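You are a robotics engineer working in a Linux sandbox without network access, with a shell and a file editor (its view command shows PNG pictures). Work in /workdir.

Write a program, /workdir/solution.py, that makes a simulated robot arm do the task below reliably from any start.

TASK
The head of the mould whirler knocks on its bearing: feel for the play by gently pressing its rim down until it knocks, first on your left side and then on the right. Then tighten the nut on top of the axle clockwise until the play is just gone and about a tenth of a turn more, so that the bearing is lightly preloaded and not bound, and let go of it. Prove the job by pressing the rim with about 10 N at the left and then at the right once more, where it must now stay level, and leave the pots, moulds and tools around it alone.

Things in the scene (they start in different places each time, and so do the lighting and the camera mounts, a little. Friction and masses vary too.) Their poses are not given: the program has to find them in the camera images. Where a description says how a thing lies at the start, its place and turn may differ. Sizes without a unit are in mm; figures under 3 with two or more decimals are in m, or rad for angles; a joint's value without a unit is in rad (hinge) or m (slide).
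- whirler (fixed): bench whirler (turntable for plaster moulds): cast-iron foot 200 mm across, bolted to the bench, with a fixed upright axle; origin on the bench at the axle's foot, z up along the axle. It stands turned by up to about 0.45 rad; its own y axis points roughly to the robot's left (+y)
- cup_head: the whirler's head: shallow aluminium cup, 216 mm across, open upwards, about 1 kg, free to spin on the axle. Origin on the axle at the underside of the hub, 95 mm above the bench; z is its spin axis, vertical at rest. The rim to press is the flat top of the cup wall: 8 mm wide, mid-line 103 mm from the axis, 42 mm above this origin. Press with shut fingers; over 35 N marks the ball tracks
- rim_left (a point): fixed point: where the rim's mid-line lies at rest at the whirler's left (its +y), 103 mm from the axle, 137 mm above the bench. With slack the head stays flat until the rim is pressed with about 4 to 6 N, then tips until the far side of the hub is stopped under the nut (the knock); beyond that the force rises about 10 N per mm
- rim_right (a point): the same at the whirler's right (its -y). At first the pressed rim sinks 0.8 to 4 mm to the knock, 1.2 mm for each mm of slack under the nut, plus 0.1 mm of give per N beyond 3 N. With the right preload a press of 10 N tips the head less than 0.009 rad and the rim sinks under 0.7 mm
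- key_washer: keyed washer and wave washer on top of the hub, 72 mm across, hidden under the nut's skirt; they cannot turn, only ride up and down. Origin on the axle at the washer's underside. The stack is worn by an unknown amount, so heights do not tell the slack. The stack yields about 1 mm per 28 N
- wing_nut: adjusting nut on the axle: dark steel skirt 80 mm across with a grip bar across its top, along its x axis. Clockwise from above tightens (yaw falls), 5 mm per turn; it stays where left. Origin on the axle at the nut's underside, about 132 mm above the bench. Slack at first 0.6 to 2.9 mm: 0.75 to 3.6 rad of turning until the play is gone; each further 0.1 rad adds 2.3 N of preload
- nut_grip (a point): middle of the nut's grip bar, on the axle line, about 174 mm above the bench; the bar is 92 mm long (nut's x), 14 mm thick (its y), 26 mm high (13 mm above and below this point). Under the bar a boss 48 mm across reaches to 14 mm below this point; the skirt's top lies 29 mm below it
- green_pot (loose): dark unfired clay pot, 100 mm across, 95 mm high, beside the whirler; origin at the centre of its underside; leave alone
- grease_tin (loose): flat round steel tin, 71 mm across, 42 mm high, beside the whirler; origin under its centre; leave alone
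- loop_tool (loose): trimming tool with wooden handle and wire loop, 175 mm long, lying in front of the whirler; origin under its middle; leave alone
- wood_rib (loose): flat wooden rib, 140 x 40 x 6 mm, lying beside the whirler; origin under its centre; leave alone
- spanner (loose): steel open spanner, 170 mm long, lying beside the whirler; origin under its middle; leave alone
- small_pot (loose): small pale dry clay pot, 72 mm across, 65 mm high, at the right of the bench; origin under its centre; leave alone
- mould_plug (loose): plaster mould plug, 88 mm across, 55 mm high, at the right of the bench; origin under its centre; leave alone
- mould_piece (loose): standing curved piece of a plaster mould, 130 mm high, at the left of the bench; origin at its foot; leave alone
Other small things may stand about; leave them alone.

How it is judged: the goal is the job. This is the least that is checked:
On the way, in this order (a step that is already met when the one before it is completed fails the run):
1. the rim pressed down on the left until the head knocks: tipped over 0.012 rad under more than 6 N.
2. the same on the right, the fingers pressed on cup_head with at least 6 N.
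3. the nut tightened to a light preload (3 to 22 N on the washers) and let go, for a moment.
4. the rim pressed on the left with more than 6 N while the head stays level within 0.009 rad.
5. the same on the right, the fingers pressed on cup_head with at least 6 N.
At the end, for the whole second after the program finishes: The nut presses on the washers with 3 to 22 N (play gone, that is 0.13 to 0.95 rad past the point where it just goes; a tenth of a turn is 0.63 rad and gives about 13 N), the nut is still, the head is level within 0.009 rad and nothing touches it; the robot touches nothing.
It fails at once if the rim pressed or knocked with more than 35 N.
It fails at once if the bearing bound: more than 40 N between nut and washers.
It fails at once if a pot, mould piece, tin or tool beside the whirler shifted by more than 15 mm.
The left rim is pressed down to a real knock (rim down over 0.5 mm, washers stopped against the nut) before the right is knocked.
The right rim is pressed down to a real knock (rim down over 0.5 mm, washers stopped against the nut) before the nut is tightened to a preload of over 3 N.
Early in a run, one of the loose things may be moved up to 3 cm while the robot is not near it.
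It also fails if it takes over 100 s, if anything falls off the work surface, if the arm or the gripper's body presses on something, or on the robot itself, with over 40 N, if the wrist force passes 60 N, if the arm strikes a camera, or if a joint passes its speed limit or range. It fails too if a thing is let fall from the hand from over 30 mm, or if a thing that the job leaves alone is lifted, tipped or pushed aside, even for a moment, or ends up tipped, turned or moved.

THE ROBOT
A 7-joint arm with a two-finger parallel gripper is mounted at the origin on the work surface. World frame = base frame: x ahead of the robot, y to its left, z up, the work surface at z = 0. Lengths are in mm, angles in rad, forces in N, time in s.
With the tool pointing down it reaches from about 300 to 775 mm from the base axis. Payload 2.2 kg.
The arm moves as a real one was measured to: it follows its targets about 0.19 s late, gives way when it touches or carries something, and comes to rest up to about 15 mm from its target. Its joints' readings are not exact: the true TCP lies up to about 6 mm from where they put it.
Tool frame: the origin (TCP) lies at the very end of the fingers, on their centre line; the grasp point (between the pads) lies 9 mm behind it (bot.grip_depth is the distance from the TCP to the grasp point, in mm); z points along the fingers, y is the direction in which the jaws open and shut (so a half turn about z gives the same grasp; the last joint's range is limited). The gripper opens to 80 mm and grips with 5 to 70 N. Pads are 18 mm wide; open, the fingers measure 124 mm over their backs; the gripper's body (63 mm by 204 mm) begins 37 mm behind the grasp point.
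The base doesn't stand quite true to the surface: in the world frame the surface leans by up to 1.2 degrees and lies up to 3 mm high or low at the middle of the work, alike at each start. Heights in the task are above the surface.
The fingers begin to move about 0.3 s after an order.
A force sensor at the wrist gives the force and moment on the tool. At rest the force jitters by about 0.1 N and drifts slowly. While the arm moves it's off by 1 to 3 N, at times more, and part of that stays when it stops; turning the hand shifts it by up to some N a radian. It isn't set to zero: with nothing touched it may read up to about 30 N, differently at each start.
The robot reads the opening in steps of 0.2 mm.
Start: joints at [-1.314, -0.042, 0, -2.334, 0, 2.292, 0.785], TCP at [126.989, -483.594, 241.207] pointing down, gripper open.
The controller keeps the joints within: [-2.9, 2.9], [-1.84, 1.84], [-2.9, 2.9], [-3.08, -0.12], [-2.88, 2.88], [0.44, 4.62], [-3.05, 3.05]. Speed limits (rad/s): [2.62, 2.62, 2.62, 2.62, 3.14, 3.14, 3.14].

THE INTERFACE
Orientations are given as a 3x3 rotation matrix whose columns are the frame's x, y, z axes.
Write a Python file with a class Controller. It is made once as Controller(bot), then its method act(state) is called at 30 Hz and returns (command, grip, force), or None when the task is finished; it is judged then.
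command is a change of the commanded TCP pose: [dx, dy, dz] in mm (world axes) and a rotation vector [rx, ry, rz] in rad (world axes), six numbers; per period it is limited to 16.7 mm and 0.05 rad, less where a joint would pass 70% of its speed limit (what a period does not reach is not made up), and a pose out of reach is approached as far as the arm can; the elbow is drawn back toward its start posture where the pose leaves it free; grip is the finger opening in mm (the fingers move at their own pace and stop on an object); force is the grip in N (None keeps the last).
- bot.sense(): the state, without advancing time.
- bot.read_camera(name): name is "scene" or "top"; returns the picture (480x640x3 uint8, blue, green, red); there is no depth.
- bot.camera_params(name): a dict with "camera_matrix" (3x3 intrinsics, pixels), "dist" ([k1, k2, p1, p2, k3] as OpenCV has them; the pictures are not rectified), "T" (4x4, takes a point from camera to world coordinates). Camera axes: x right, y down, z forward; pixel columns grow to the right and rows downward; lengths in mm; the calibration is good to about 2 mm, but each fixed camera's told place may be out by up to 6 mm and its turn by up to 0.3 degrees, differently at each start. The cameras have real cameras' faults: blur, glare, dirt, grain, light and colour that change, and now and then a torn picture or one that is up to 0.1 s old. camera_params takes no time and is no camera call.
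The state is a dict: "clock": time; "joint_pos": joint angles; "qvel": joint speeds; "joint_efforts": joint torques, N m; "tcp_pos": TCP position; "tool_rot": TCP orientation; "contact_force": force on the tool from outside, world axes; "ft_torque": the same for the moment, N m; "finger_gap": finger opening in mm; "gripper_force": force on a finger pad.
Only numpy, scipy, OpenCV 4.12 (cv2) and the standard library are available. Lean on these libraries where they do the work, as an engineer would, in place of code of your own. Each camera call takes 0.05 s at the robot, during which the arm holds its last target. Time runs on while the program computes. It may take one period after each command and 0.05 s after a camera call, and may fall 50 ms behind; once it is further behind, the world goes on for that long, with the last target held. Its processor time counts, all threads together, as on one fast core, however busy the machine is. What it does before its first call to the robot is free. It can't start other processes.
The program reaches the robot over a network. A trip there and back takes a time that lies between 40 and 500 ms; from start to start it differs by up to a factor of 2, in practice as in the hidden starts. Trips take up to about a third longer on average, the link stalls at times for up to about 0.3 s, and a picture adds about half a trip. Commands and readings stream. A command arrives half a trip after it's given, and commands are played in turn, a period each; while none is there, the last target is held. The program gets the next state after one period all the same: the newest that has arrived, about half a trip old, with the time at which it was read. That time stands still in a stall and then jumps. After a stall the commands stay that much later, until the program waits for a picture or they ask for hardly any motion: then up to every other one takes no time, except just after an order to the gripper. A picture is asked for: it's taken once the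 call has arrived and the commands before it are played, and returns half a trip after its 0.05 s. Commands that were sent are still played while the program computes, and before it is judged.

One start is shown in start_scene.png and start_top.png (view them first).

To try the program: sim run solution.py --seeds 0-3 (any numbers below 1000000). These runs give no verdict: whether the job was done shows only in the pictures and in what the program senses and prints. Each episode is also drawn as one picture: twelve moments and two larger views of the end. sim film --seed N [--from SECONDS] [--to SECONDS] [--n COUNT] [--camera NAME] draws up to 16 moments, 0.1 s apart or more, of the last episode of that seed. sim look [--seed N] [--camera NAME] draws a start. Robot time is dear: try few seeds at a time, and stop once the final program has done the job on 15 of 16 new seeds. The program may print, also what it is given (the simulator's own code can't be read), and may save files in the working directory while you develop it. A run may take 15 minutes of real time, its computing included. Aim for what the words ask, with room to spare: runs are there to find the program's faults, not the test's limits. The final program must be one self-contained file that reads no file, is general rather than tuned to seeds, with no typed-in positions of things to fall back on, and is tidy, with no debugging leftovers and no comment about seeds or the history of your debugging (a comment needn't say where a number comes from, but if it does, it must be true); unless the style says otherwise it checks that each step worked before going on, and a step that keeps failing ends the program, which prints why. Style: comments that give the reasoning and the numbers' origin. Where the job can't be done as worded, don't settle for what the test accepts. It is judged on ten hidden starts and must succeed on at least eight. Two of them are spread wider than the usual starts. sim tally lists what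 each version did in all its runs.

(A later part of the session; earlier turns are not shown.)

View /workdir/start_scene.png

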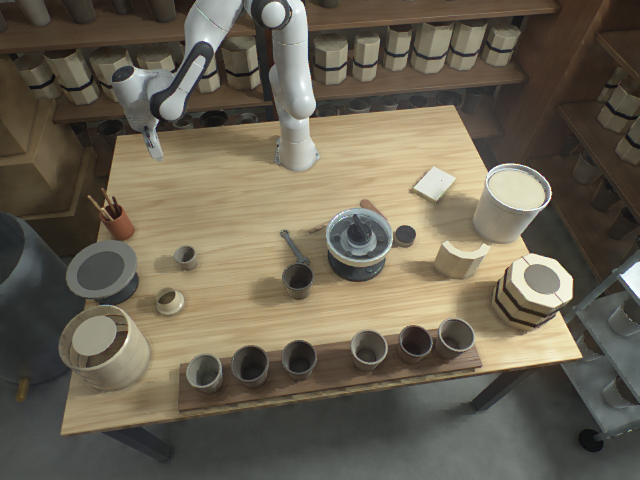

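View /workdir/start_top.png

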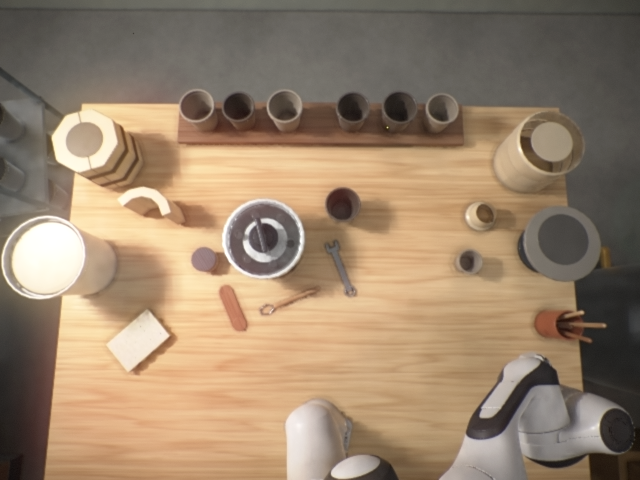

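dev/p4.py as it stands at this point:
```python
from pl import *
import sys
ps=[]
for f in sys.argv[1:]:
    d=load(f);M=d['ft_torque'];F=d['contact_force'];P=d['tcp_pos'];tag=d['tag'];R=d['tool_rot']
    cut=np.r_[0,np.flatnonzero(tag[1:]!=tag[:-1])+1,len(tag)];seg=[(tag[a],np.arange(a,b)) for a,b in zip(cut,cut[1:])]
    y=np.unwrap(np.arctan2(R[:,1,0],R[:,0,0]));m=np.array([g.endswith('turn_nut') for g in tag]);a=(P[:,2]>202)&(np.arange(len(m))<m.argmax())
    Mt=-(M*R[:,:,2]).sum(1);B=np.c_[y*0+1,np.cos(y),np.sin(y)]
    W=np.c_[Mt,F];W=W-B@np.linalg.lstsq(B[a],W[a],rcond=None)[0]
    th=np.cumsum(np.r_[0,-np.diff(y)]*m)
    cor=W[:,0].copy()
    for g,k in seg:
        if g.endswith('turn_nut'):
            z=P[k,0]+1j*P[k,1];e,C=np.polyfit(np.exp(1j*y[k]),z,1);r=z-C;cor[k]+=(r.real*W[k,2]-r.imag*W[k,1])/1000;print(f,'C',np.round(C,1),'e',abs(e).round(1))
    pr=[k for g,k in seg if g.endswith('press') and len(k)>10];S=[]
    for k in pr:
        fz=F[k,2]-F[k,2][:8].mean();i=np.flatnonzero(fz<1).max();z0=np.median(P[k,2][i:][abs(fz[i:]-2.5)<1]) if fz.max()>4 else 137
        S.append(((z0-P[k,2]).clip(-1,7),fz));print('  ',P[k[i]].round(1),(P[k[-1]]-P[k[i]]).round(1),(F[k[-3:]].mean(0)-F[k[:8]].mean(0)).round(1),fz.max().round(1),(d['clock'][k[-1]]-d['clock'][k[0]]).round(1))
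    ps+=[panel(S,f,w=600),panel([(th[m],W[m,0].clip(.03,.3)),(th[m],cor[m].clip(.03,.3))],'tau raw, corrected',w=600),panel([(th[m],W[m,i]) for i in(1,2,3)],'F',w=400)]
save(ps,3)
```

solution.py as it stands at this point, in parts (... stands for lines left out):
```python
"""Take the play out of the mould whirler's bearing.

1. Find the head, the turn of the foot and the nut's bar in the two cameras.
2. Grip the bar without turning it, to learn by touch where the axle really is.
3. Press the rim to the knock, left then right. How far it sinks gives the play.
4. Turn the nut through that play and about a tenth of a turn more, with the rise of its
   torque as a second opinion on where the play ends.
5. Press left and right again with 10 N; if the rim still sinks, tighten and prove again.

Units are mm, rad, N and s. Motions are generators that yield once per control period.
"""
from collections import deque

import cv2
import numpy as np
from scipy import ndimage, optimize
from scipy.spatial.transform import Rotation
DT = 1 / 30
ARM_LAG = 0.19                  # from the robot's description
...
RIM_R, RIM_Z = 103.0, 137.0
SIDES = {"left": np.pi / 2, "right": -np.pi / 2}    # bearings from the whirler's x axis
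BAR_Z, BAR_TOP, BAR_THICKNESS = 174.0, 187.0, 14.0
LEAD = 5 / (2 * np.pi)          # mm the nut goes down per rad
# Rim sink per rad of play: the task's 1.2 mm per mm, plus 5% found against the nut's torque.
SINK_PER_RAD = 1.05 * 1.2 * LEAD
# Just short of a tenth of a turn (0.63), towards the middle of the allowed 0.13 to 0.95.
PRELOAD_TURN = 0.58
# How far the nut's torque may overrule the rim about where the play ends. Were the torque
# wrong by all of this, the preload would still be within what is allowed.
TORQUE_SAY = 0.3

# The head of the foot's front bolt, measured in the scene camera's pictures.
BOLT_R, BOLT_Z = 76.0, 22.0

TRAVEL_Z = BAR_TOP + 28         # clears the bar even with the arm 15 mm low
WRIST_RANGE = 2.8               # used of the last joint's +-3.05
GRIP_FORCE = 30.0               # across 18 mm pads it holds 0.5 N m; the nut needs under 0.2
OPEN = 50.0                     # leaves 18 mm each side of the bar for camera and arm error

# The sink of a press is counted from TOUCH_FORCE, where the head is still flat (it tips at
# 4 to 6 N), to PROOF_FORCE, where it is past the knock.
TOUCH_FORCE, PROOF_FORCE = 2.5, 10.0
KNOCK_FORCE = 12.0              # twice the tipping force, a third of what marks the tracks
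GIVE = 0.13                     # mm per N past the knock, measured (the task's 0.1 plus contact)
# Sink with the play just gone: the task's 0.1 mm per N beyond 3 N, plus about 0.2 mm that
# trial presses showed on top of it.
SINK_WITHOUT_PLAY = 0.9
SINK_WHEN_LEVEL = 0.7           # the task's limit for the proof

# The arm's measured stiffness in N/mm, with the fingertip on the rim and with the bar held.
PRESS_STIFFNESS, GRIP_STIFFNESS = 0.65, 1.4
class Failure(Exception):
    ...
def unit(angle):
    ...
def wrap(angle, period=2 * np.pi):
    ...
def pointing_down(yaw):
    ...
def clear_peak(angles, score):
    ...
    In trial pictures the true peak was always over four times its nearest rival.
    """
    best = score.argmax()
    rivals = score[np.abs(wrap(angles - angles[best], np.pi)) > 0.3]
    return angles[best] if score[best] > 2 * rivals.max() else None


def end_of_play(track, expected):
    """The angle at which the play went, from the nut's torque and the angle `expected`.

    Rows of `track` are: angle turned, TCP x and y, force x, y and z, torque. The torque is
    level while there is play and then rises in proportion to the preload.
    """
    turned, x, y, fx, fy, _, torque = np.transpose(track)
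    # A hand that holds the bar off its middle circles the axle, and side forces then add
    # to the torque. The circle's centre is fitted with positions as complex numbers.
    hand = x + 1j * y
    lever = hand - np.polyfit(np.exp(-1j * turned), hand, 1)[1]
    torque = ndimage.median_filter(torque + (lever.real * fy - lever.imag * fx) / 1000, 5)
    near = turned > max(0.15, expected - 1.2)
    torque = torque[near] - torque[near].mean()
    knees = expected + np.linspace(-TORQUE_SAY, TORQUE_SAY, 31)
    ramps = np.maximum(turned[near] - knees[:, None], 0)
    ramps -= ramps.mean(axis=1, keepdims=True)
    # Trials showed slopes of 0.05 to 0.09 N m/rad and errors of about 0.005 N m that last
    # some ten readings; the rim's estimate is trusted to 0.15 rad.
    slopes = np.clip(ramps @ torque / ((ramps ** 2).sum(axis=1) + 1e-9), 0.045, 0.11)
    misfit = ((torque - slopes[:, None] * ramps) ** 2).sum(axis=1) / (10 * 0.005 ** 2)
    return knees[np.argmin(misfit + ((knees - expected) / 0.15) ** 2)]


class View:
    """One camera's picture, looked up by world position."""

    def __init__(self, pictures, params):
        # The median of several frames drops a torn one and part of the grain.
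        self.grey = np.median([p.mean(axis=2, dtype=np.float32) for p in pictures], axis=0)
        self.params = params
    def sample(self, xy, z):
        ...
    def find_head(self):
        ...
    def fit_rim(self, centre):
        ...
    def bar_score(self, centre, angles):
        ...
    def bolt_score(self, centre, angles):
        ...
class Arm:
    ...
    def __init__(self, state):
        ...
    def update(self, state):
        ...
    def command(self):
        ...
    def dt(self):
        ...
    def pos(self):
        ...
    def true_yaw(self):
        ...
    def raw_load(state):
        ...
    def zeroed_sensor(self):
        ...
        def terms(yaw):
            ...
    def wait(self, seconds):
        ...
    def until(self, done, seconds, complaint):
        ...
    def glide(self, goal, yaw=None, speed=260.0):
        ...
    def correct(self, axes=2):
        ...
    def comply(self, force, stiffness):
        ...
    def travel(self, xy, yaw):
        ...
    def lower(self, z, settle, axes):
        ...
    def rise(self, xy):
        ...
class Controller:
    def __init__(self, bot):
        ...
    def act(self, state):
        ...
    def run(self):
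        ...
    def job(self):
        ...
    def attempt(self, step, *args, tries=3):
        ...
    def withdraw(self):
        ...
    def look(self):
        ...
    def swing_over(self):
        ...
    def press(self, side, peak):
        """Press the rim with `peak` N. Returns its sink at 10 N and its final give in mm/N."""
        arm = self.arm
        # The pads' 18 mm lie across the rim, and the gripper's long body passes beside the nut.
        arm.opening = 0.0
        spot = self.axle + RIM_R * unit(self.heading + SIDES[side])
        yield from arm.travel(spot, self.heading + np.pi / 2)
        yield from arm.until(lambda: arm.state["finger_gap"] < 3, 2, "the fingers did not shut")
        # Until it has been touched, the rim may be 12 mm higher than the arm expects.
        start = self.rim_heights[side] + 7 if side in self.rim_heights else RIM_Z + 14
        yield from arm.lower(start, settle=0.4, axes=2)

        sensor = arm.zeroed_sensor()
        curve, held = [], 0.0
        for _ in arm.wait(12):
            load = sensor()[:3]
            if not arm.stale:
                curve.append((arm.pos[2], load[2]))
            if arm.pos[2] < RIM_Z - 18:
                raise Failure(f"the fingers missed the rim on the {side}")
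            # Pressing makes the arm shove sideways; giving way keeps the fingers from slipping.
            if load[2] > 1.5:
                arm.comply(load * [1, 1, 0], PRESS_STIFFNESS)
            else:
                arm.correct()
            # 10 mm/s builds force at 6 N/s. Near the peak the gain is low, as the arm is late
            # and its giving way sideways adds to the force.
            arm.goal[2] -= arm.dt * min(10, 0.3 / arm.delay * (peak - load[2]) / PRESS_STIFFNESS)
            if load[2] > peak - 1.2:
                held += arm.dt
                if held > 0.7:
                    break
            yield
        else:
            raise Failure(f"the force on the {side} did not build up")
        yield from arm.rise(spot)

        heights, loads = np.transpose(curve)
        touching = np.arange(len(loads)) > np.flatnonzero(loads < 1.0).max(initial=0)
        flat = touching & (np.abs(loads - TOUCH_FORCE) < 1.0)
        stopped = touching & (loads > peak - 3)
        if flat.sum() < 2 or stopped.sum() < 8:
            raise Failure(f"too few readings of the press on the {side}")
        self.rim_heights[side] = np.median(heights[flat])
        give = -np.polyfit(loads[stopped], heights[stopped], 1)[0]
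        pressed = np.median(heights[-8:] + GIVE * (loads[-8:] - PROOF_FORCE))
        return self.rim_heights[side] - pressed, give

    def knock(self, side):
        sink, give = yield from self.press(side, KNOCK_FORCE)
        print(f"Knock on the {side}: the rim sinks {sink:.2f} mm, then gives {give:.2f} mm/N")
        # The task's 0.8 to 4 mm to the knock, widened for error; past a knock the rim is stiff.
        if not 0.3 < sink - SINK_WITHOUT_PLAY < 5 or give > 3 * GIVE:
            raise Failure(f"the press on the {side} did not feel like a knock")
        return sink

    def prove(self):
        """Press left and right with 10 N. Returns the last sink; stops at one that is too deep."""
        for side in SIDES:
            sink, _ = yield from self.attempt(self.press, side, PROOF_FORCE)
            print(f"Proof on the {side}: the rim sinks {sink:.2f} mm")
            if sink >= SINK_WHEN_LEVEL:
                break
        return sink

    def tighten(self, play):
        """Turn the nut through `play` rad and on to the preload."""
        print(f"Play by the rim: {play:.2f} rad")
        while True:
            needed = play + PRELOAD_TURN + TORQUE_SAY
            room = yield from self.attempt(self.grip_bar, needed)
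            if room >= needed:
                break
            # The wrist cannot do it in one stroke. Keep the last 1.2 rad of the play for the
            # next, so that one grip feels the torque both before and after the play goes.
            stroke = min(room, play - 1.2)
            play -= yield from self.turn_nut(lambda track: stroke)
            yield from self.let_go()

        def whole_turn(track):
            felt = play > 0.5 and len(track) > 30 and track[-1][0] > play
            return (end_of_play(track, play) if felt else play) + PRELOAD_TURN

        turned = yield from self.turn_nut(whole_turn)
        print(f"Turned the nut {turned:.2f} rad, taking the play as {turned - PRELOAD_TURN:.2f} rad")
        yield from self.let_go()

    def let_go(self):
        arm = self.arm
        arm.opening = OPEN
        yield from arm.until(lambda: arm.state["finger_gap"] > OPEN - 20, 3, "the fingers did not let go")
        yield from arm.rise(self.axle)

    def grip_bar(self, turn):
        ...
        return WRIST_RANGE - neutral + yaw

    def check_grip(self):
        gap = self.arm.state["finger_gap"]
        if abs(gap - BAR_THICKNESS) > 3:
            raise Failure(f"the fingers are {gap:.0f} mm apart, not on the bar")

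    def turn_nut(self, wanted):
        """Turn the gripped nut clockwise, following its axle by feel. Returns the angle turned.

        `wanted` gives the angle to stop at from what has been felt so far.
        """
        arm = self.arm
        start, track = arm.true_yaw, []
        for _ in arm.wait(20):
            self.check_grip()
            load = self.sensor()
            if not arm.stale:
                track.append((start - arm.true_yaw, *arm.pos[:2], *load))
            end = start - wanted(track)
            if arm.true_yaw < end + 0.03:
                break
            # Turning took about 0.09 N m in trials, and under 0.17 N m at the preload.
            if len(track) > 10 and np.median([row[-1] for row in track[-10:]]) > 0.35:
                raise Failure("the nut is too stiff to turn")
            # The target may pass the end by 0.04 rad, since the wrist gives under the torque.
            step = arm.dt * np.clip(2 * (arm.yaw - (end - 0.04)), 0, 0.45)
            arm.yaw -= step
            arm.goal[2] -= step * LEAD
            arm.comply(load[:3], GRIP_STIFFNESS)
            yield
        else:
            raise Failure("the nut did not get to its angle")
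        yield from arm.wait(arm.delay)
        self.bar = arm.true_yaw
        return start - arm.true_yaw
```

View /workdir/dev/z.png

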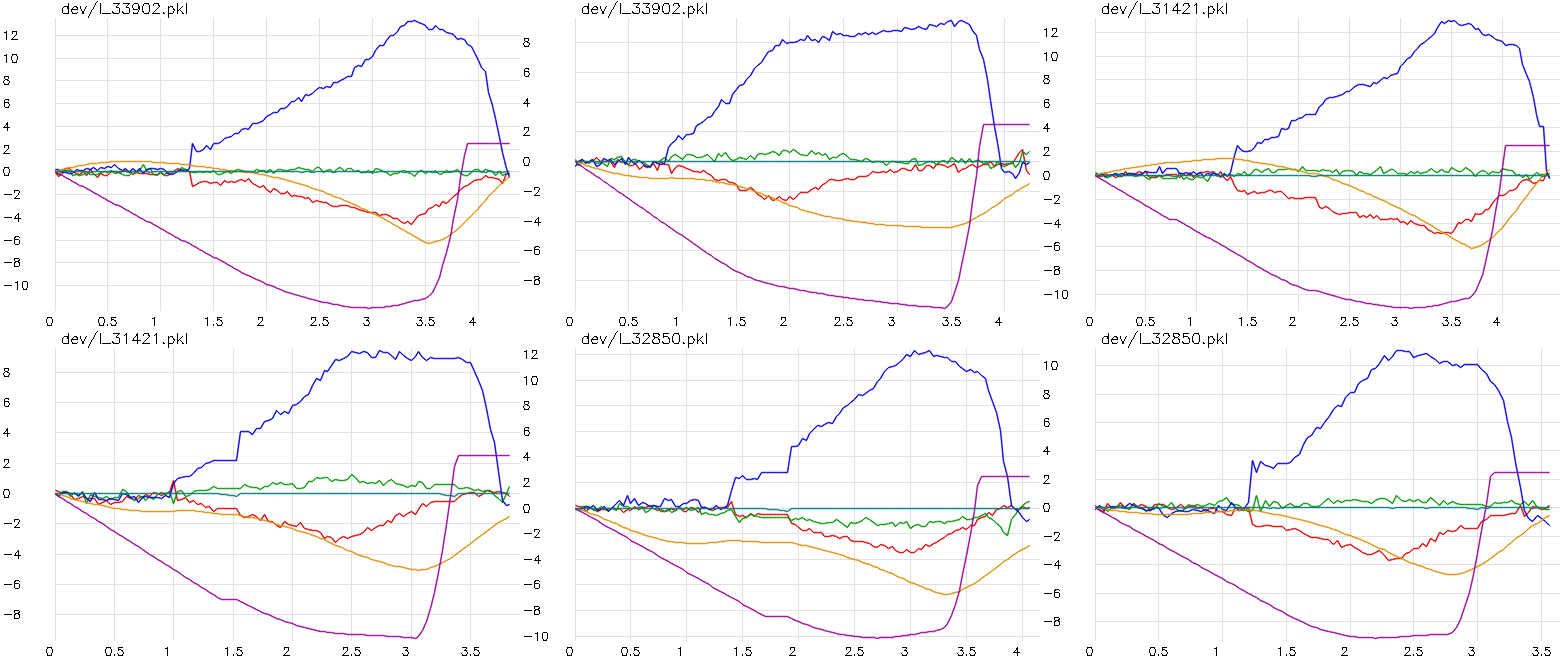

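```bash
cd /workdir; python3 - <<'E'
s=open('solution.py').read()
def R(a,b):
    global s
    assert s.count(a)==1,a
    s=s.replace(a,b)
def between(a,b,new):
    global s
    i=s.index(a);j=s.index(b,i) if b else len(s);s=s[:i]+new+s[j:]
R('''about a tenth of a turn more, with the rise of its
   torque as a second opinion on where the play ends.''','about a tenth of a turn more.')
between("# How far the nut's torque","\n# The head of the foot","")
between("def end_of_play","class View","")
between("            # Pressing makes the arm","            if load[2] > peak - 1.2",'''            # Pressing makes the arm shove sideways; giving way keeps the fingers from slipping.
            # That also adds to the downward force, so it stops short of the peak.
            if load[2] < 1.5:
                arm.correct()
            elif load[2] < peak - 4:
                arm.comply(load * [1, 1, 0], PRESS_STIFFNESS)
            # 10 mm/s builds force at 6 N/s; slowing near the peak lets the late arm catch up.
            arm.goal[2] -= arm.dt * min(10, 0.4 / arm.delay * (peak - load[2]) / PRESS_STIFFNESS)
''')
R("stopped = touching & (loads > peak - 3)","stopped = touching & (loads > 8)    # tipping took up to 7.3 N in trials")
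R('''        pressed = np.median(heights[-8:] + GIVE * (loads[-8:] - PROOF_FORCE))
''','''        pressed = np.median(heights[stopped] + np.clip(give, *GIVE) * (loads[stopped] - PROOF_FORCE))
''')
R('''GIVE = 0.13                     # mm per N past the knock, measured (the task's 0.1 plus contact)''','''GIVE = 0.05, 0.14               # mm per N, measured: with preload, and past a knock''')
R("give > 3 * GIVE","give > 3 * GIVE[1]")
between("    def tighten","    def let_go",'''    def tighten(self, play):
        """Turn the nut through `play` rad and on to the preload, in as many strokes as it takes."""
        remaining = play + PRELOAD_TURN
        print(f"The play is {play:.2f} rad: turning the nut by {remaining:.2f} rad")
        while remaining > 0.08:
            room = yield from self.attempt(self.grip_bar, remaining)
            turned = yield from self.turn_nut(min(remaining, room))
            print(f"Turned the nut by {turned:.2f} rad")
            remaining -= turned
            yield from self.let_go()

''')
between("    def turn_nut",None,'''    def turn_nut(self, angle):
        """Turn the gripped nut clockwise, following its axle by feel. Returns the angle turned."""
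        arm = self.arm
        start = arm.true_yaw
        end = start - angle
        torque = 0.0
        for _ in arm.wait(angle / 0.3 + 4):
            if arm.true_yaw < end + 0.03:
                break
            self.check_grip()
            load = self.sensor()
            # Turning took 0.09 N m in trials, and under 0.2 N m with preload. Side forces
            # blur the torque too much to set the preload by it, but it does show a jam.
            torque += 0.1 * (load[3] - torque)
            if torque > 0.35:
                raise Failure("the nut is too stiff to turn")
            # The target may pass the end by 0.04 rad, since the wrist gives under the torque.
            step = arm.dt * np.clip(2 * (arm.yaw - (end - 0.04)), 0, 0.5)
            arm.yaw -= step
            arm.goal[2] -= step * LEAD
            arm.comply(load[:3], GRIP_STIFFNESS)
            yield
        else:
            raise Failure("the nut did not get to its angle")
        yield from arm.wait(arm.delay)
        self.bar = arm.true_yaw
        return start - arm.true_yaw
''')
R('''            print(f"Proof on the {side}: the rim sinks {sink:.2f} mm")''','''            print(f"Proof on the {side}: the rim sinks {sink:.2f} mm")''')
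open('solution.py','w').write(s)
E
cat solution.py
cat > dev/odd.py <<'E'

# exercise rare paths: short wrist range (two strokes) on one start, an under-turn on the other
_T=Controller.tighten
def _t(s,play):
    global WRIST_RANGE
    if s.axle[1]>-20: WRIST_RANGE=2.0
    elif not hasattr(s,'once'): s.once=1;play-=1.4
    yield from _T(s,play)
Controller.tighten=_t
E
rm dev/l_*; cat solution.py dev/odd.py dev/hook.py > dev/e6.py; sim run dev/e6.py --seeds 2-3; python3 dev/p4.py dev/l_*
```

View /workdir/dev/z.png

```text
"""Take the play out of the mould whirler's bearing.

1. Find the head, the turn of the foot and the nut's bar in the two cameras.
2. Grip the bar without turning it, to learn by touch where the axle really is.
3. Press the rim to the knock, left then right. How far it sinks gives the play.
4. Turn the nut through that play and about a tenth of a turn more.
5. Press left and right again with 10 N; if the rim still sinks, tighten and prove again.

Units are mm, rad, N and s. Motions are generators that yield once per control period.
"""
from collections import deque

import cv2
import numpy as np
from scipy import ndimage, optimize
from scipy.spatial.transform import Rotation

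DT = 1 / 30
ARM_LAG = 0.19                  # from the robot's description

# The whirler, from the task's description.
RIM_R, RIM_Z = 103.0, 137.0
SIDES = {"left": np.pi / 2, "right": -np.pi / 2}    # bearings from the whirler's x axis
BAR_Z, BAR_TOP, BAR_THICKNESS = 174.0, 187.0, 14.0
LEAD = 5 / (2 * np.pi)          # mm the nut goes down per rad
# Rim sink per rad of play: the task's 1.2 mm per mm, plus 5% found against the nut's torque.
SINK_PER_RAD = 1.05 * 1.2 * LEAD
# Just short of a tenth of a turn (0.63), towards the middle of the allowed 0.13 to 0.95.
PRELOAD_TURN = 0.58

# The head of the foot's front bolt, measured in the scene camera's pictures.
BOLT_R, BOLT_Z = 76.0, 22.0

TRAVEL_Z = BAR_TOP + 28         # clears the bar even with the arm 15 mm low
WRIST_RANGE = 2.8               # used of the last joint's +-3.05
GRIP_FORCE = 30.0               # across 18 mm pads it holds 0.5 N m; the nut needs under 0.2
OPEN = 50.0                     # leaves 18 mm each side of the bar for camera and arm error

# The sink of a press is counted from TOUCH_FORCE, where the head is still flat (it tips at
# 4 to 6 N), to PROOF_FORCE, where it is past the knock.
TOUCH_FORCE, PROOF_FORCE = 2.5, 10.0
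KNOCK_FORCE = 12.0              # twice the tipping force, a third of what marks the tracks
GIVE = 0.05, 0.14               # mm per N, measured: with preload, and past a knock
# Sink with the play just gone: the task's 0.1 mm per N beyond 3 N, plus about 0.2 mm that
# trial presses showed on top of it.
SINK_WITHOUT_PLAY = 0.9
SINK_WHEN_LEVEL = 0.7           # the task's limit for the proof

# The arm's measured stiffness in N/mm, with the fingertip on the rim and with the bar held.
PRESS_STIFFNESS, GRIP_STIFFNESS = 0.65, 1.4


class Failure(Exception):
    """A step did not work."""


def unit(angle):
    return np.stack([np.cos(angle), np.sin(angle)], -1)


def wrap(angle, period=2 * np.pi):
    return (angle + period / 2) % period - period / 2


def pointing_down(yaw):
    """Tool orientation with the fingers down and the jaws opening square to `yaw`."""
    c, s = np.cos(yaw), np.sin(yaw)
    return np.array([[c, s, 0], [s, -c, 0], [0, 0, -1.0]])


def clear_peak(angles, score):
    """The angle of the best score, or None if one over 0.3 rad away comes near it.

    In trial pictures the true peak was always over four times its nearest rival.
    """
    best = score.argmax()
    rivals = score[np.abs(wrap(angles - angles[best], np.pi)) > 0.3]
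    return angles[best] if score[best] > 2 * rivals.max() else None


class View:
    """One camera's picture, looked up by world position."""

    def __init__(self, pictures, params):
        # The median of several frames drops a torn one and part of the grain.
        self.grey = np.median([p.mean(axis=2, dtype=np.float32) for p in pictures], axis=0)
        self.params = params

    def sample(self, xy, z):
        """Brightness at a grid of points xy (rows, columns, 2) on the level plane z."""
        to_camera = np.linalg.inv(self.params["T"])
        points = np.c_[xy.reshape(-1, 2), np.full(xy.size // 2, z)]
        pixels, _ = cv2.projectPoints(points, cv2.Rodrigues(to_camera[:3, :3])[0], to_camera[:3, 3],
                                      self.params["camera_matrix"], self.params["dist"])
        return cv2.remap(self.grey, pixels.reshape(xy.shape).astype(np.float32), None, cv2.INTER_LINEAR)

    def find_head(self):
        """The head's centre, searched over the bench in front of the arm, or None."""
        step, half = 4.0, 27
        grid = np.stack(np.meshgrid(np.arange(190, 900, step), np.arange(-560, 560, step), indexing="ij"), -1)
        # Outwards from the axle: dark nut, pale hub, dark floor, bright rim.
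        radius = np.hypot(*np.mgrid[-half:half + 1, -half:half + 1]) * step
        rings = np.interp(radius, [36, 44, 56, 64, 88, 99], [0, 0.6, 0.6, 0.25, 0.25, 1])
        match = cv2.matchTemplate(self.sample(grid, RIM_Z), rings.astype(np.float32), cv2.TM_CCOEFF_NORMED,
                                  mask=(radius < RIM_R + 4).astype(np.float32))
        match[~(np.abs(match) <= 1)] = 0    # blank patches give no finite score
        row, column = np.unravel_index(match.argmax(), match.shape)
        if match[row, column] < 0.5:        # the head scored 0.7 to 0.9 in trial pictures
            return None
        return self.fit_rim(grid[row + half, column + half])

    def fit_rim(self, centre):
        """Refine the centre with a robust circle fit to the bright ridge of the rim."""
        rays = unit(np.linspace(0, 2 * np.pi, 90, endpoint=False))
        radii = RIM_R + np.arange(-18, 18.5, 0.5)
        for _ in range(2):
            polar = self.sample(centre + rays[:, None] * radii[:, None], RIM_Z)
            ridge = -ndimage.gaussian_filter(polar, (1, 6), order=(0, 2), mode=("wrap", "nearest"))
            points = centre + rays * radii[10:-10][ridge[:, 10:-10].argmax(axis=1), None]
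            centre = optimize.least_squares(lambda c: np.linalg.norm(points - c, axis=1) - RIM_R,
                                            centre, loss="cauchy", f_scale=1.5).x
        return centre

    def bar_score(self, centre, angles):
        """Strength of straight edges through the centre; the median along them ignores rings."""
        along, across = np.arange(-42, 43, 3.0), np.arange(-14, 15, 1.5)
        scores = []
        for angle in angles:
            strip = centre + along[:, None, None] * unit(angle) + across[:, None] * unit(angle + np.pi / 2)
            edges = np.diff(np.log(10 + self.sample(strip, BAR_TOP - 5)), axis=1)
            scores.append(np.sum(np.median(edges, axis=0) ** 2))
        return np.array(scores) / np.mean(scores)

    def bolt_score(self, centre, angles):
        """Strength of a pale spot on the bolt circle of the dark foot."""
        radii = BOLT_R + np.arange(-10, 14)
        polar = np.log(10 + self.sample(centre + unit(angles)[:, None] * radii[:, None], BOLT_Z))
        spot = -ndimage.gaussian_filter(polar, (6, 2), order=(2, 0), mode="nearest")
        return spot[:, 5:16].mean(axis=1)


class Arm:
    """Motions of a soft, late arm that holds the tool pointing down."""

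    def __init__(self, state):
        self.state = state
        self.recent = deque([state], maxlen=8)
        self.stale = 0                      # periods since a new reading came
        self.delay = ARM_LAG                # from a command to its effect in the readings
        self.goal = np.array(state["tcp_pos"], float)
        self.yaw = np.arctan2(state["tool_rot"][1][0], state["tool_rot"][0][0])
        # Added to the goal to make up for the arm's coming to rest beside its target.
        self.trim, self.lean = np.zeros(3), np.zeros(3)
        self.sent = self.goal.copy(), np.array(state["tool_rot"])
        self.opening = 0.0
        self.aloft = []                     # (yaw, *load) with nothing touched

    def update(self, state):
        self.stale = 0 if state["clock"] > self.state["clock"] else self.stale + 1
        self.state = state
        if not self.stale:
            self.recent.append(state)
            if self.pos[2] > BAR_TOP + 15:
                self.aloft.append((self.true_yaw, *self.raw_load(state)))

    def command(self):
        pos = self.goal + self.trim
        rot = Rotation.from_rotvec(self.lean).as_matrix() @ pointing_down(self.yaw)
        (last_pos, last_rot), self.sent = self.sent, (pos, rot)
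        change = np.r_[pos - last_pos, Rotation.from_matrix(rot @ last_rot.T).as_rotvec()]
        return change, self.opening, GRIP_FORCE

    @property
    def dt(self):
        """The time step for feedback: zero while the link stalls, so nothing runs on blind."""
        return DT if self.stale < 2 else 0.0

    @property
    def pos(self):
        return self.state["tcp_pos"]

    @property
    def true_yaw(self):
        rot = self.state["tool_rot"]
        return self.yaw + wrap(np.arctan2(rot[1][0], rot[0][0]) - self.yaw)

    @staticmethod
    def raw_load(state):
        """The force on the tool, and the moment about the fingers' axis (positive upwards)."""
        return np.r_[state["contact_force"], -state["ft_torque"] @ state["tool_rot"][:, 2]]

    def zeroed_sensor(self):
        """Zero the sensor here; returns a function that gives the load from outside.

        The sensor's offset swings with the hand's yaw by several N and up to 0.1 N m, as much
        as the nut's torque. A sine fitted to the readings taken aloft removes that.
        """
        def terms(yaw):
            return np.stack([np.ones_like(yaw), np.cos(yaw), np.sin(yaw)], -1)

        aloft = np.array(self.aloft)
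        swing = np.linalg.lstsq(terms(aloft[:, 0]), aloft[:, 1:], rcond=1e-3)[0]
        zero = np.mean([self.raw_load(s) for s in self.recent], axis=0) - terms(self.true_yaw) @ swing
        return lambda: self.raw_load(self.state) - terms(self.true_yaw) @ swing - zero

    def wait(self, seconds):
        while seconds > 0:
            seconds -= self.dt
            yield

    def until(self, done, seconds, complaint):
        for _ in self.wait(seconds):
            if done():
                return
            yield
        raise Failure(complaint)

    def glide(self, goal, yaw=None, speed=260.0):
        """A smooth straight move. Its peak turning rate, 1.4 rad/s, is within a period's limit."""
        start, start_yaw = self.goal.copy(), self.yaw
        yaw = start_yaw if yaw is None else yaw
        seconds = max(0.35 + np.linalg.norm(goal - start) / speed, abs(yaw - start_yaw) / 0.9)
        for share in (1 - np.cos(np.linspace(0, np.pi, int(seconds / DT) + 2)[1:])) / 2:
            self.goal = start + share * (goal - start)
            self.yaw = start_yaw + share * (yaw - start_yaw)
            yield

    def correct(self, axes=2):
        """Integrate away the error of tilt and of the first `axes` coordinates.

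        Gain times delay is 0.5, a third of where a delayed integrator turns unstable.
        """
        gain = 0.5 / self.delay * self.dt
        self.trim[:axes] += gain * np.clip(self.goal - self.pos, -10, 10)[:axes]
        tilt = np.cross(self.state["tool_rot"][:, 2], [0, 0, -1])
        self.lean = np.clip(self.lean + gain * tilt, -0.06, 0.06)

    def comply(self, force, stiffness):
        """Give way to a contact force, given the arm's stiffness against it in N/mm."""
        self.goal += 0.5 / self.delay * self.dt * np.clip(force, -8, 8) / stiffness

    def travel(self, xy, yaw):
        yield from self.glide(np.r_[xy, TRAVEL_Z], yaw)
        yield from self.wait(self.delay)
        yield from self.until(
            lambda: np.linalg.norm(self.goal - self.pos) < 30 and np.ptp(
                [s["tcp_pos"] for s in list(self.recent)[-4:]], axis=0).max() < 1.5,
            3, "the arm did not arrive over the whirler")

    def lower(self, z, settle, axes):
        """Go straight down through what should be free air, then settle on the goal."""
        load = self.zeroed_sensor()
        for motion, corrected in ((self.glide(np.r_[self.goal[:2], z], speed=70), 2),
                                  (self.wait(self.delay), 2), (self.wait(settle), axes)):
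            for _ in motion:
                if load()[2] > 8:
                    raise Failure("the fingers met something on the way down")
                self.correct(corrected)
                yield

    def rise(self, xy):
        self.goal[2] += self.trim[2]
        self.trim[2] = 0.0
        yield from self.glide(np.r_[xy, TRAVEL_Z], speed=140)
        yield from self.until(lambda: self.pos[2] > BAR_TOP + 8, 3, "the hand did not come clear")


class Controller:
    def __init__(self, bot):
        self.bot = bot
        self.arm = Arm(bot.sense())
        self.axle = None                    # xy of the axle
        self.heading = None                 # direction of the whirler's x axis
        self.bar = None                     # direction of the nut's bar
        self.rim_heights = {}               # per side, as the arm reads them
        self.sensor = None                  # zeroed just before the bar was gripped
        self.steps = self.run()

    def act(self, state):
        self.arm.update(state)
        try:
            next(self.steps)
        except StopIteration:
            return None
        return self.arm.command()

    def run(self):
        try:
            yield from self.job()
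        except Failure as failure:
            print(f"Gave up: {failure}")
            yield from self.withdraw()
        yield from self.arm.wait(0.5)

    def job(self):
        yield from self.attempt(self.look)
        yield from self.swing_over()
        # Cameras and arm together can be out by more than a fingertip covers of the rim.
        # The bar lies square to left and right, so gripping it takes that error out.
        yield from self.attempt(self.grip_bar, 0)
        yield from self.let_go()
        sinks = []
        for side in SIDES:
            sinks.append((yield from self.attempt(self.knock, side)))
        # A fingertip that slips makes a sink look too deep, and the proof can show only a nut
        # that is too loose, so if the two sides disagree the smaller sink counts for more.
        sink = min(np.mean(sinks), min(sinks) + 0.15)
        for _ in range(2):
            yield from self.tighten((sink - SINK_WITHOUT_PLAY) / SINK_PER_RAD)
            sink = yield from self.prove()
            if sink < SINK_WHEN_LEVEL:
                print("Done: the play is gone and the head stays level")
                return
        raise Failure("the rim still sinks after a second tightening")

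    def attempt(self, step, *args, tries=3):
        """Run a step, and again from a safe height if it fails."""
        for left in reversed(range(tries)):
            try:
                return (yield from step(*args))
            except Failure as failure:
                if not left:
                    raise
                print(f"Trying again: {failure}")
                yield from self.withdraw()

    def withdraw(self):
        """Go straight up to a safe height, first opening the fingers if they hold something."""
        if self.arm.opening == 0 and self.arm.state["finger_gap"] > 5 and self.arm.pos[2] < BAR_TOP + 8:
            self.arm.opening = OPEN
            yield from self.arm.wait(1.2)
        yield from self.arm.glide(np.r_[self.arm.goal[:2], max(self.arm.goal[2], TRAVEL_Z)], speed=140)

    def look(self):
        began = self.bot.sense()["clock"]
        pictures = {name: [self.bot.read_camera(name) for _ in range(3)] for name in ("top", "scene")}
        # Each picture takes 0.05 s and about a trip and a half of the link.
        trip = ((self.bot.sense()["clock"] - began) / 6 - 0.05) / 1.5
        self.arm.delay = ARM_LAG + DT + np.clip(trip, 0.08, 0.5)
        views = {name: View(shots, self.bot.camera_params(name)) for name, shots in pictures.items()}
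        centres = {name: centre for name, view in views.items() if (centre := view.find_head()) is not None}
        if not centres:
            raise Failure("the whirler's head is not to be seen")
        # Each camera is good to about 12 mm, so one will do. The top one weighs more: it
        # looks straight down, where an error in height hardly shifts what it sees.
        if np.ptp(list(centres.values()), axis=0).max() > 35:
            raise Failure("the cameras disagree about where the whirler is")
        self.axle = np.average(list(centres.values()), axis=0, weights=[3 if n == "top" else 2 for n in centres])

        angles = np.radians(np.arange(-90, 90, 1.5))
        self.bar = clear_peak(angles, sum(views[name].bar_score(c, angles) for name, c in centres.items()))
        if self.bar is None:
            raise Failure("the nut's bar does not stand out in the pictures")

        # The foot's front bolt lies on the whirler's x axis; only the scene camera sees it.
        self.heading = None
        if "scene" in centres:
            angles = np.arange(-0.95, 0.95, 0.0125)
            possible = np.abs(angles) < 0.75
            score = views["scene"].bolt_score(centres["scene"], angles)
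            self.heading = clear_peak(angles[possible], score[possible])
        if self.heading is None:
            # The bar started within 0.2 rad of the bolt in the trial pictures.
            print("The foot's bolt is not to be seen: taking the whirler's turn from the bar")
            self.heading = np.clip(self.bar, -0.5, 0.5)
        print(f"Axle at {self.axle.round(1)}, whirler turned {self.heading:.2f}, bar at {self.bar:.2f}")
        yield

    def swing_over(self):
        """Leave the start high over the bench, on a course that keeps away from the base."""
        middle = (self.arm.goal[:2] + self.axle) / 2
        middle *= max(1, 480 / np.linalg.norm(middle))
        yield from self.arm.glide(np.r_[middle, TRAVEL_Z + 70], self.bar, speed=330)

    def press(self, side, peak):
        """Press the rim with `peak` N. Returns its sink at 10 N and its final give in mm/N."""
        arm = self.arm
        # The pads' 18 mm lie across the rim, and the gripper's long body passes beside the nut.
        arm.opening = 0.0
        spot = self.axle + RIM_R * unit(self.heading + SIDES[side])
        yield from arm.travel(spot, self.heading + np.pi / 2)
        yield from arm.until(lambda: arm.state["finger_gap"] < 3, 2, "the fingers did not shut")
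        # Until it has been touched, the rim may be 12 mm higher than the arm expects.
        start = self.rim_heights[side] + 7 if side in self.rim_heights else RIM_Z + 14
        yield from arm.lower(start, settle=0.4, axes=2)

        sensor = arm.zeroed_sensor()
        curve, held = [], 0.0
        for _ in arm.wait(12):
            load = sensor()[:3]
            if not arm.stale:
                curve.append((arm.pos[2], load[2]))
            if arm.pos[2] < RIM_Z - 18:
                raise Failure(f"the fingers missed the rim on the {side}")
            # Pressing makes the arm shove sideways; giving way keeps the fingers from slipping.
            # That also adds to the downward force, so it stops short of the peak.
            if load[2] < 1.5:
                arm.correct()
            elif load[2] < peak - 4:
                arm.comply(load * [1, 1, 0], PRESS_STIFFNESS)
            # 10 mm/s builds force at 6 N/s; slowing near the peak lets the late arm catch up.
            arm.goal[2] -= arm.dt * min(10, 0.4 / arm.delay * (peak - load[2]) / PRESS_STIFFNESS)
            if load[2] > peak - 1.2:
                held += arm.dt
                if held > 0.7:
                    break
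            yield
        else:
            raise Failure(f"the force on the {side} did not build up")
        yield from arm.rise(spot)

        heights, loads = np.transpose(curve)
        touching = np.arange(len(loads)) > np.flatnonzero(loads < 1.0).max(initial=0)
        flat = touching & (np.abs(loads - TOUCH_FORCE) < 1.0)
        stopped = touching & (loads > 8)    # tipping took up to 7.3 N in trials
        if flat.sum() < 2 or stopped.sum() < 8:
            raise Failure(f"too few readings of the press on the {side}")
        self.rim_heights[side] = np.median(heights[flat])
        give = -np.polyfit(loads[stopped], heights[stopped], 1)[0]
        pressed = np.median(heights[stopped] + np.clip(give, *GIVE) * (loads[stopped] - PROOF_FORCE))
        return self.rim_heights[side] - pressed, give

    def knock(self, side):
        sink, give = yield from self.press(side, KNOCK_FORCE)
        print(f"Knock on the {side}: the rim sinks {sink:.2f} mm, then gives {give:.2f} mm/N")
        # The task's 0.8 to 4 mm to the knock, widened for error; past a knock the rim is stiff.
        if not 0.3 < sink - SINK_WITHOUT_PLAY < 5 or give > 3 * GIVE[1]:
            raise Failure(f"the press on the {side} did not feel like a knock")
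        return sink

    def prove(self):
        """Press left and right with 10 N. Returns the last sink; stops at one that is too deep."""
        for side in SIDES:
            sink, _ = yield from self.attempt(self.press, side, PROOF_FORCE)
            print(f"Proof on the {side}: the rim sinks {sink:.2f} mm")
            if sink >= SINK_WHEN_LEVEL:
                break
        return sink

    def tighten(self, play):
        """Turn the nut through `play` rad and on to the preload, in as many strokes as it takes."""
        remaining = play + PRELOAD_TURN
        print(f"The play is {play:.2f} rad: turning the nut by {remaining:.2f} rad")
        while remaining > 0.08:
            room = yield from self.attempt(self.grip_bar, remaining)
            turned = yield from self.turn_nut(min(remaining, room))
            print(f"Turned the nut by {turned:.2f} rad")
            remaining -= turned
            yield from self.let_go()

    def let_go(self):
        arm = self.arm
        arm.opening = OPEN
        yield from arm.until(lambda: arm.state["finger_gap"] > OPEN - 20, 3, "the fingers did not let go")
        yield from arm.rise(self.axle)

    def grip_bar(self, turn):
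        """Grip the bar. Returns how far the wrist can turn it clockwise from there."""
        arm = self.arm
        # With the tool down the last joint stands at bearing + pi/4 - yaw. Of the bar's
        # grips, half a turn apart, take the nearest that allows the turn, or else the roomiest.
        neutral = np.arctan2(self.axle[1], self.axle[0]) + np.pi / 4
        grips = [yaw for yaw in self.bar + np.pi * np.arange(-2, 5) if abs(neutral - yaw) < WRIST_RANGE]
        yaw = min(grips, key=lambda y: (max(0, turn - (WRIST_RANGE - neutral + y)), abs(y - arm.yaw)))
        arm.opening = OPEN
        yield from arm.travel(self.axle, yaw)
        yield from arm.until(lambda: arm.state["finger_gap"] > OPEN - 5, 2, "the fingers did not open")
        # The fingertips stop 11 mm above the boss; once touched, the rim tells the true height.
        rim = np.mean(list(self.rim_heights.values()) or [RIM_Z])
        yield from arm.lower(rim - RIM_Z + BAR_Z - 3, settle=0.5, axes=3)
        self.sensor = arm.zeroed_sensor()
        arm.opening = 0.0
        yield from arm.until(lambda: arm.state["finger_gap"] < BAR_THICKNESS + 3, 3, "the fingers did not close on the bar")
        for _ in arm.wait(0.8):
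            arm.comply(self.sensor()[:3], GRIP_STIFFNESS)
            yield
        self.check_grip()
        across = unit(yaw + np.pi / 2)
        offset = (arm.pos[:2] - self.axle) @ across
        self.axle = self.axle + offset * across
        print(f"Gripped the bar {offset:.1f} mm beside where it was expected")
        return WRIST_RANGE - neutral + yaw

    def check_grip(self):
        gap = self.arm.state["finger_gap"]
        if abs(gap - BAR_THICKNESS) > 3:
            raise Failure(f"the fingers are {gap:.0f} mm apart, not on the bar")

    def turn_nut(self, angle):
        """Turn the gripped nut clockwise, following its axle by feel. Returns the angle turned."""
        arm = self.arm
        start = arm.true_yaw
        end = start - angle
        torque = 0.0
        for _ in arm.wait(angle / 0.3 + 4):
            if arm.true_yaw < end + 0.03:
                break
            self.check_grip()
            load = self.sensor()
            # Turning took 0.09 N m in trials, and under 0.2 N m with preload. Side forces
            # blur the torque too much to set the preload by it, but it does show a jam.
            torque += 0.1 * (load[3] - torque)
            if torque > 0.35:
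                raise Failure("the nut is too stiff to turn")
            # The target may pass the end by 0.04 rad, since the wrist gives under the torque.
            step = arm.dt * np.clip(2 * (arm.yaw - (end - 0.04)), 0, 0.5)
            arm.yaw -= step
            arm.goal[2] -= step * LEAD
            arm.comply(load[:3], GRIP_STIFFNESS)
            yield
        else:
            raise Failure("the nut did not get to its angle")
        yield from arm.wait(arm.delay)
        self.bar = arm.true_yaw
        return start - arm.true_yaw
seed 2: ran (82.33 s, 0.19 s of it while the program computed)
  peaks (forces smoothed over 0.04 s; joint_speed as a share of its limit): {'wrist_N': 13.65, 'joint_speed': 0.49}
  printed:
    /workdir/dev/l_31806.pkl
    Axle at [603.6 -35.7], whirler turned -0.41, bar at -0.39
    Gripped the bar -8.7 mm beside where it was expected
    Knock on the left: the rim sinks 3.34 mm, then gives 0.14 mm/N
    Knock on the right: the rim sinks 3.31 mm, then gives 0.13 mm/N
    The play is 1.02 rad: turning the nut by 1.60 rad
    Gripped the bar -0.2 mm beside where it was expected
    Turned the nut by 1.60 rad
    Proof on the left: the rim sinks 1.59 mm
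    The play is 0.69 rad: turning the nut by 1.27 rad
    Gripped the bar -3.2 mm beside where it was expected
    Turned the nut by 1.26 rad
    Proof on the left: the rim sinks 0.56 mm
    Proof on the right: the rim sinks 0.54 mm
    Done: the play is gone and the head stays level
seed 3: ran (75.7 s, 0.23 s of it while the program computed)
  peaks (forces smoothed over 0.04 s; joint_speed as a share of its limit): {'wrist_N': 12.85, 'joint_speed': 0.49}
  printed:
    /workdir/dev/l_33110.pkl
    Axle at [546.2  23.3], whirler turned 0.12, bar at -0.03
    Gripped the bar -2.5 mm beside where it was expected
    Knock on the left: the rim sinks 3.78 mm, then gives 0.13 mm/N
    Knock on the right: the rim sinks 3.89 mm, then gives 0.13 mm/N
    The play is 2.93 rad: turning the nut by 3.51 rad
    Gripped the bar -0.1 mm beside where it was expected
    Turned the nut by 1.15 rad
    Gripped the bar -2.8 mm beside where it was expected
    Turned the nut by 2.36 rad
    Proof on the left: the rim sinks 0.44 mm
    Proof on the right: the rim sinks 0.54 mm
    Done: the play is gone and the head stays level
seed 2 drawn, picture: /workdir/pics/film_32_2.png
seed 3 drawn, picture: /workdir/pics/film_32_3.png
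2 run
dev/l_31806.pkl C (603-45.2j) e 0.2
dev/l_31806.pkl C (603-45.1j) e 0.3
   [638.8  50.5 135.5] [ 0.8  1.4 -4.2] [-2.8  0.2 12.1] 12.3 5.0
   [ 559.8 -137.7  136.5] [-0.4 -1.7 -4. ] [-3.9  0.6 12.9] 13.3 4.6
   [644.1  51.  135.3] [ 0.2  0.6 -2. ] [-1.4  0.3 10.2] 10.4 3.3
   [644.6  48.1 135.2] [ 0.1  0.1 -0.8] [-4.  -0.3 10.2] 10.4 2.9
   [ 562.  -139.1  136.5] [ 0.1 -0.2 -0.7] [-4.5  0.9  9.7] 9.9 3.3
dev/l_33110.pkl C (549+20.6j) e 5.6
dev/l_33110.pkl C (549.1+20.5j) e 0.6
   [532.2 122.8 136.7] [-0.1  2.  -4.6] [-3.  -0.4 12.4] 12.6 4.8
   [558.9 -80.8 136.6] [ 0.3 -1.9 -4.4] [-2.2  0.  11.7] 11.8 5.0
   [534.8 123.  136.3] [ 0.1  0.2 -0.7] [-4.  -0.8 11.1] 11.3 3.2
   [564.6 -80.2 136.6] [-0.  -0.1 -0.9] [-3.1  0.1 11.2] 11.6 3.2
```

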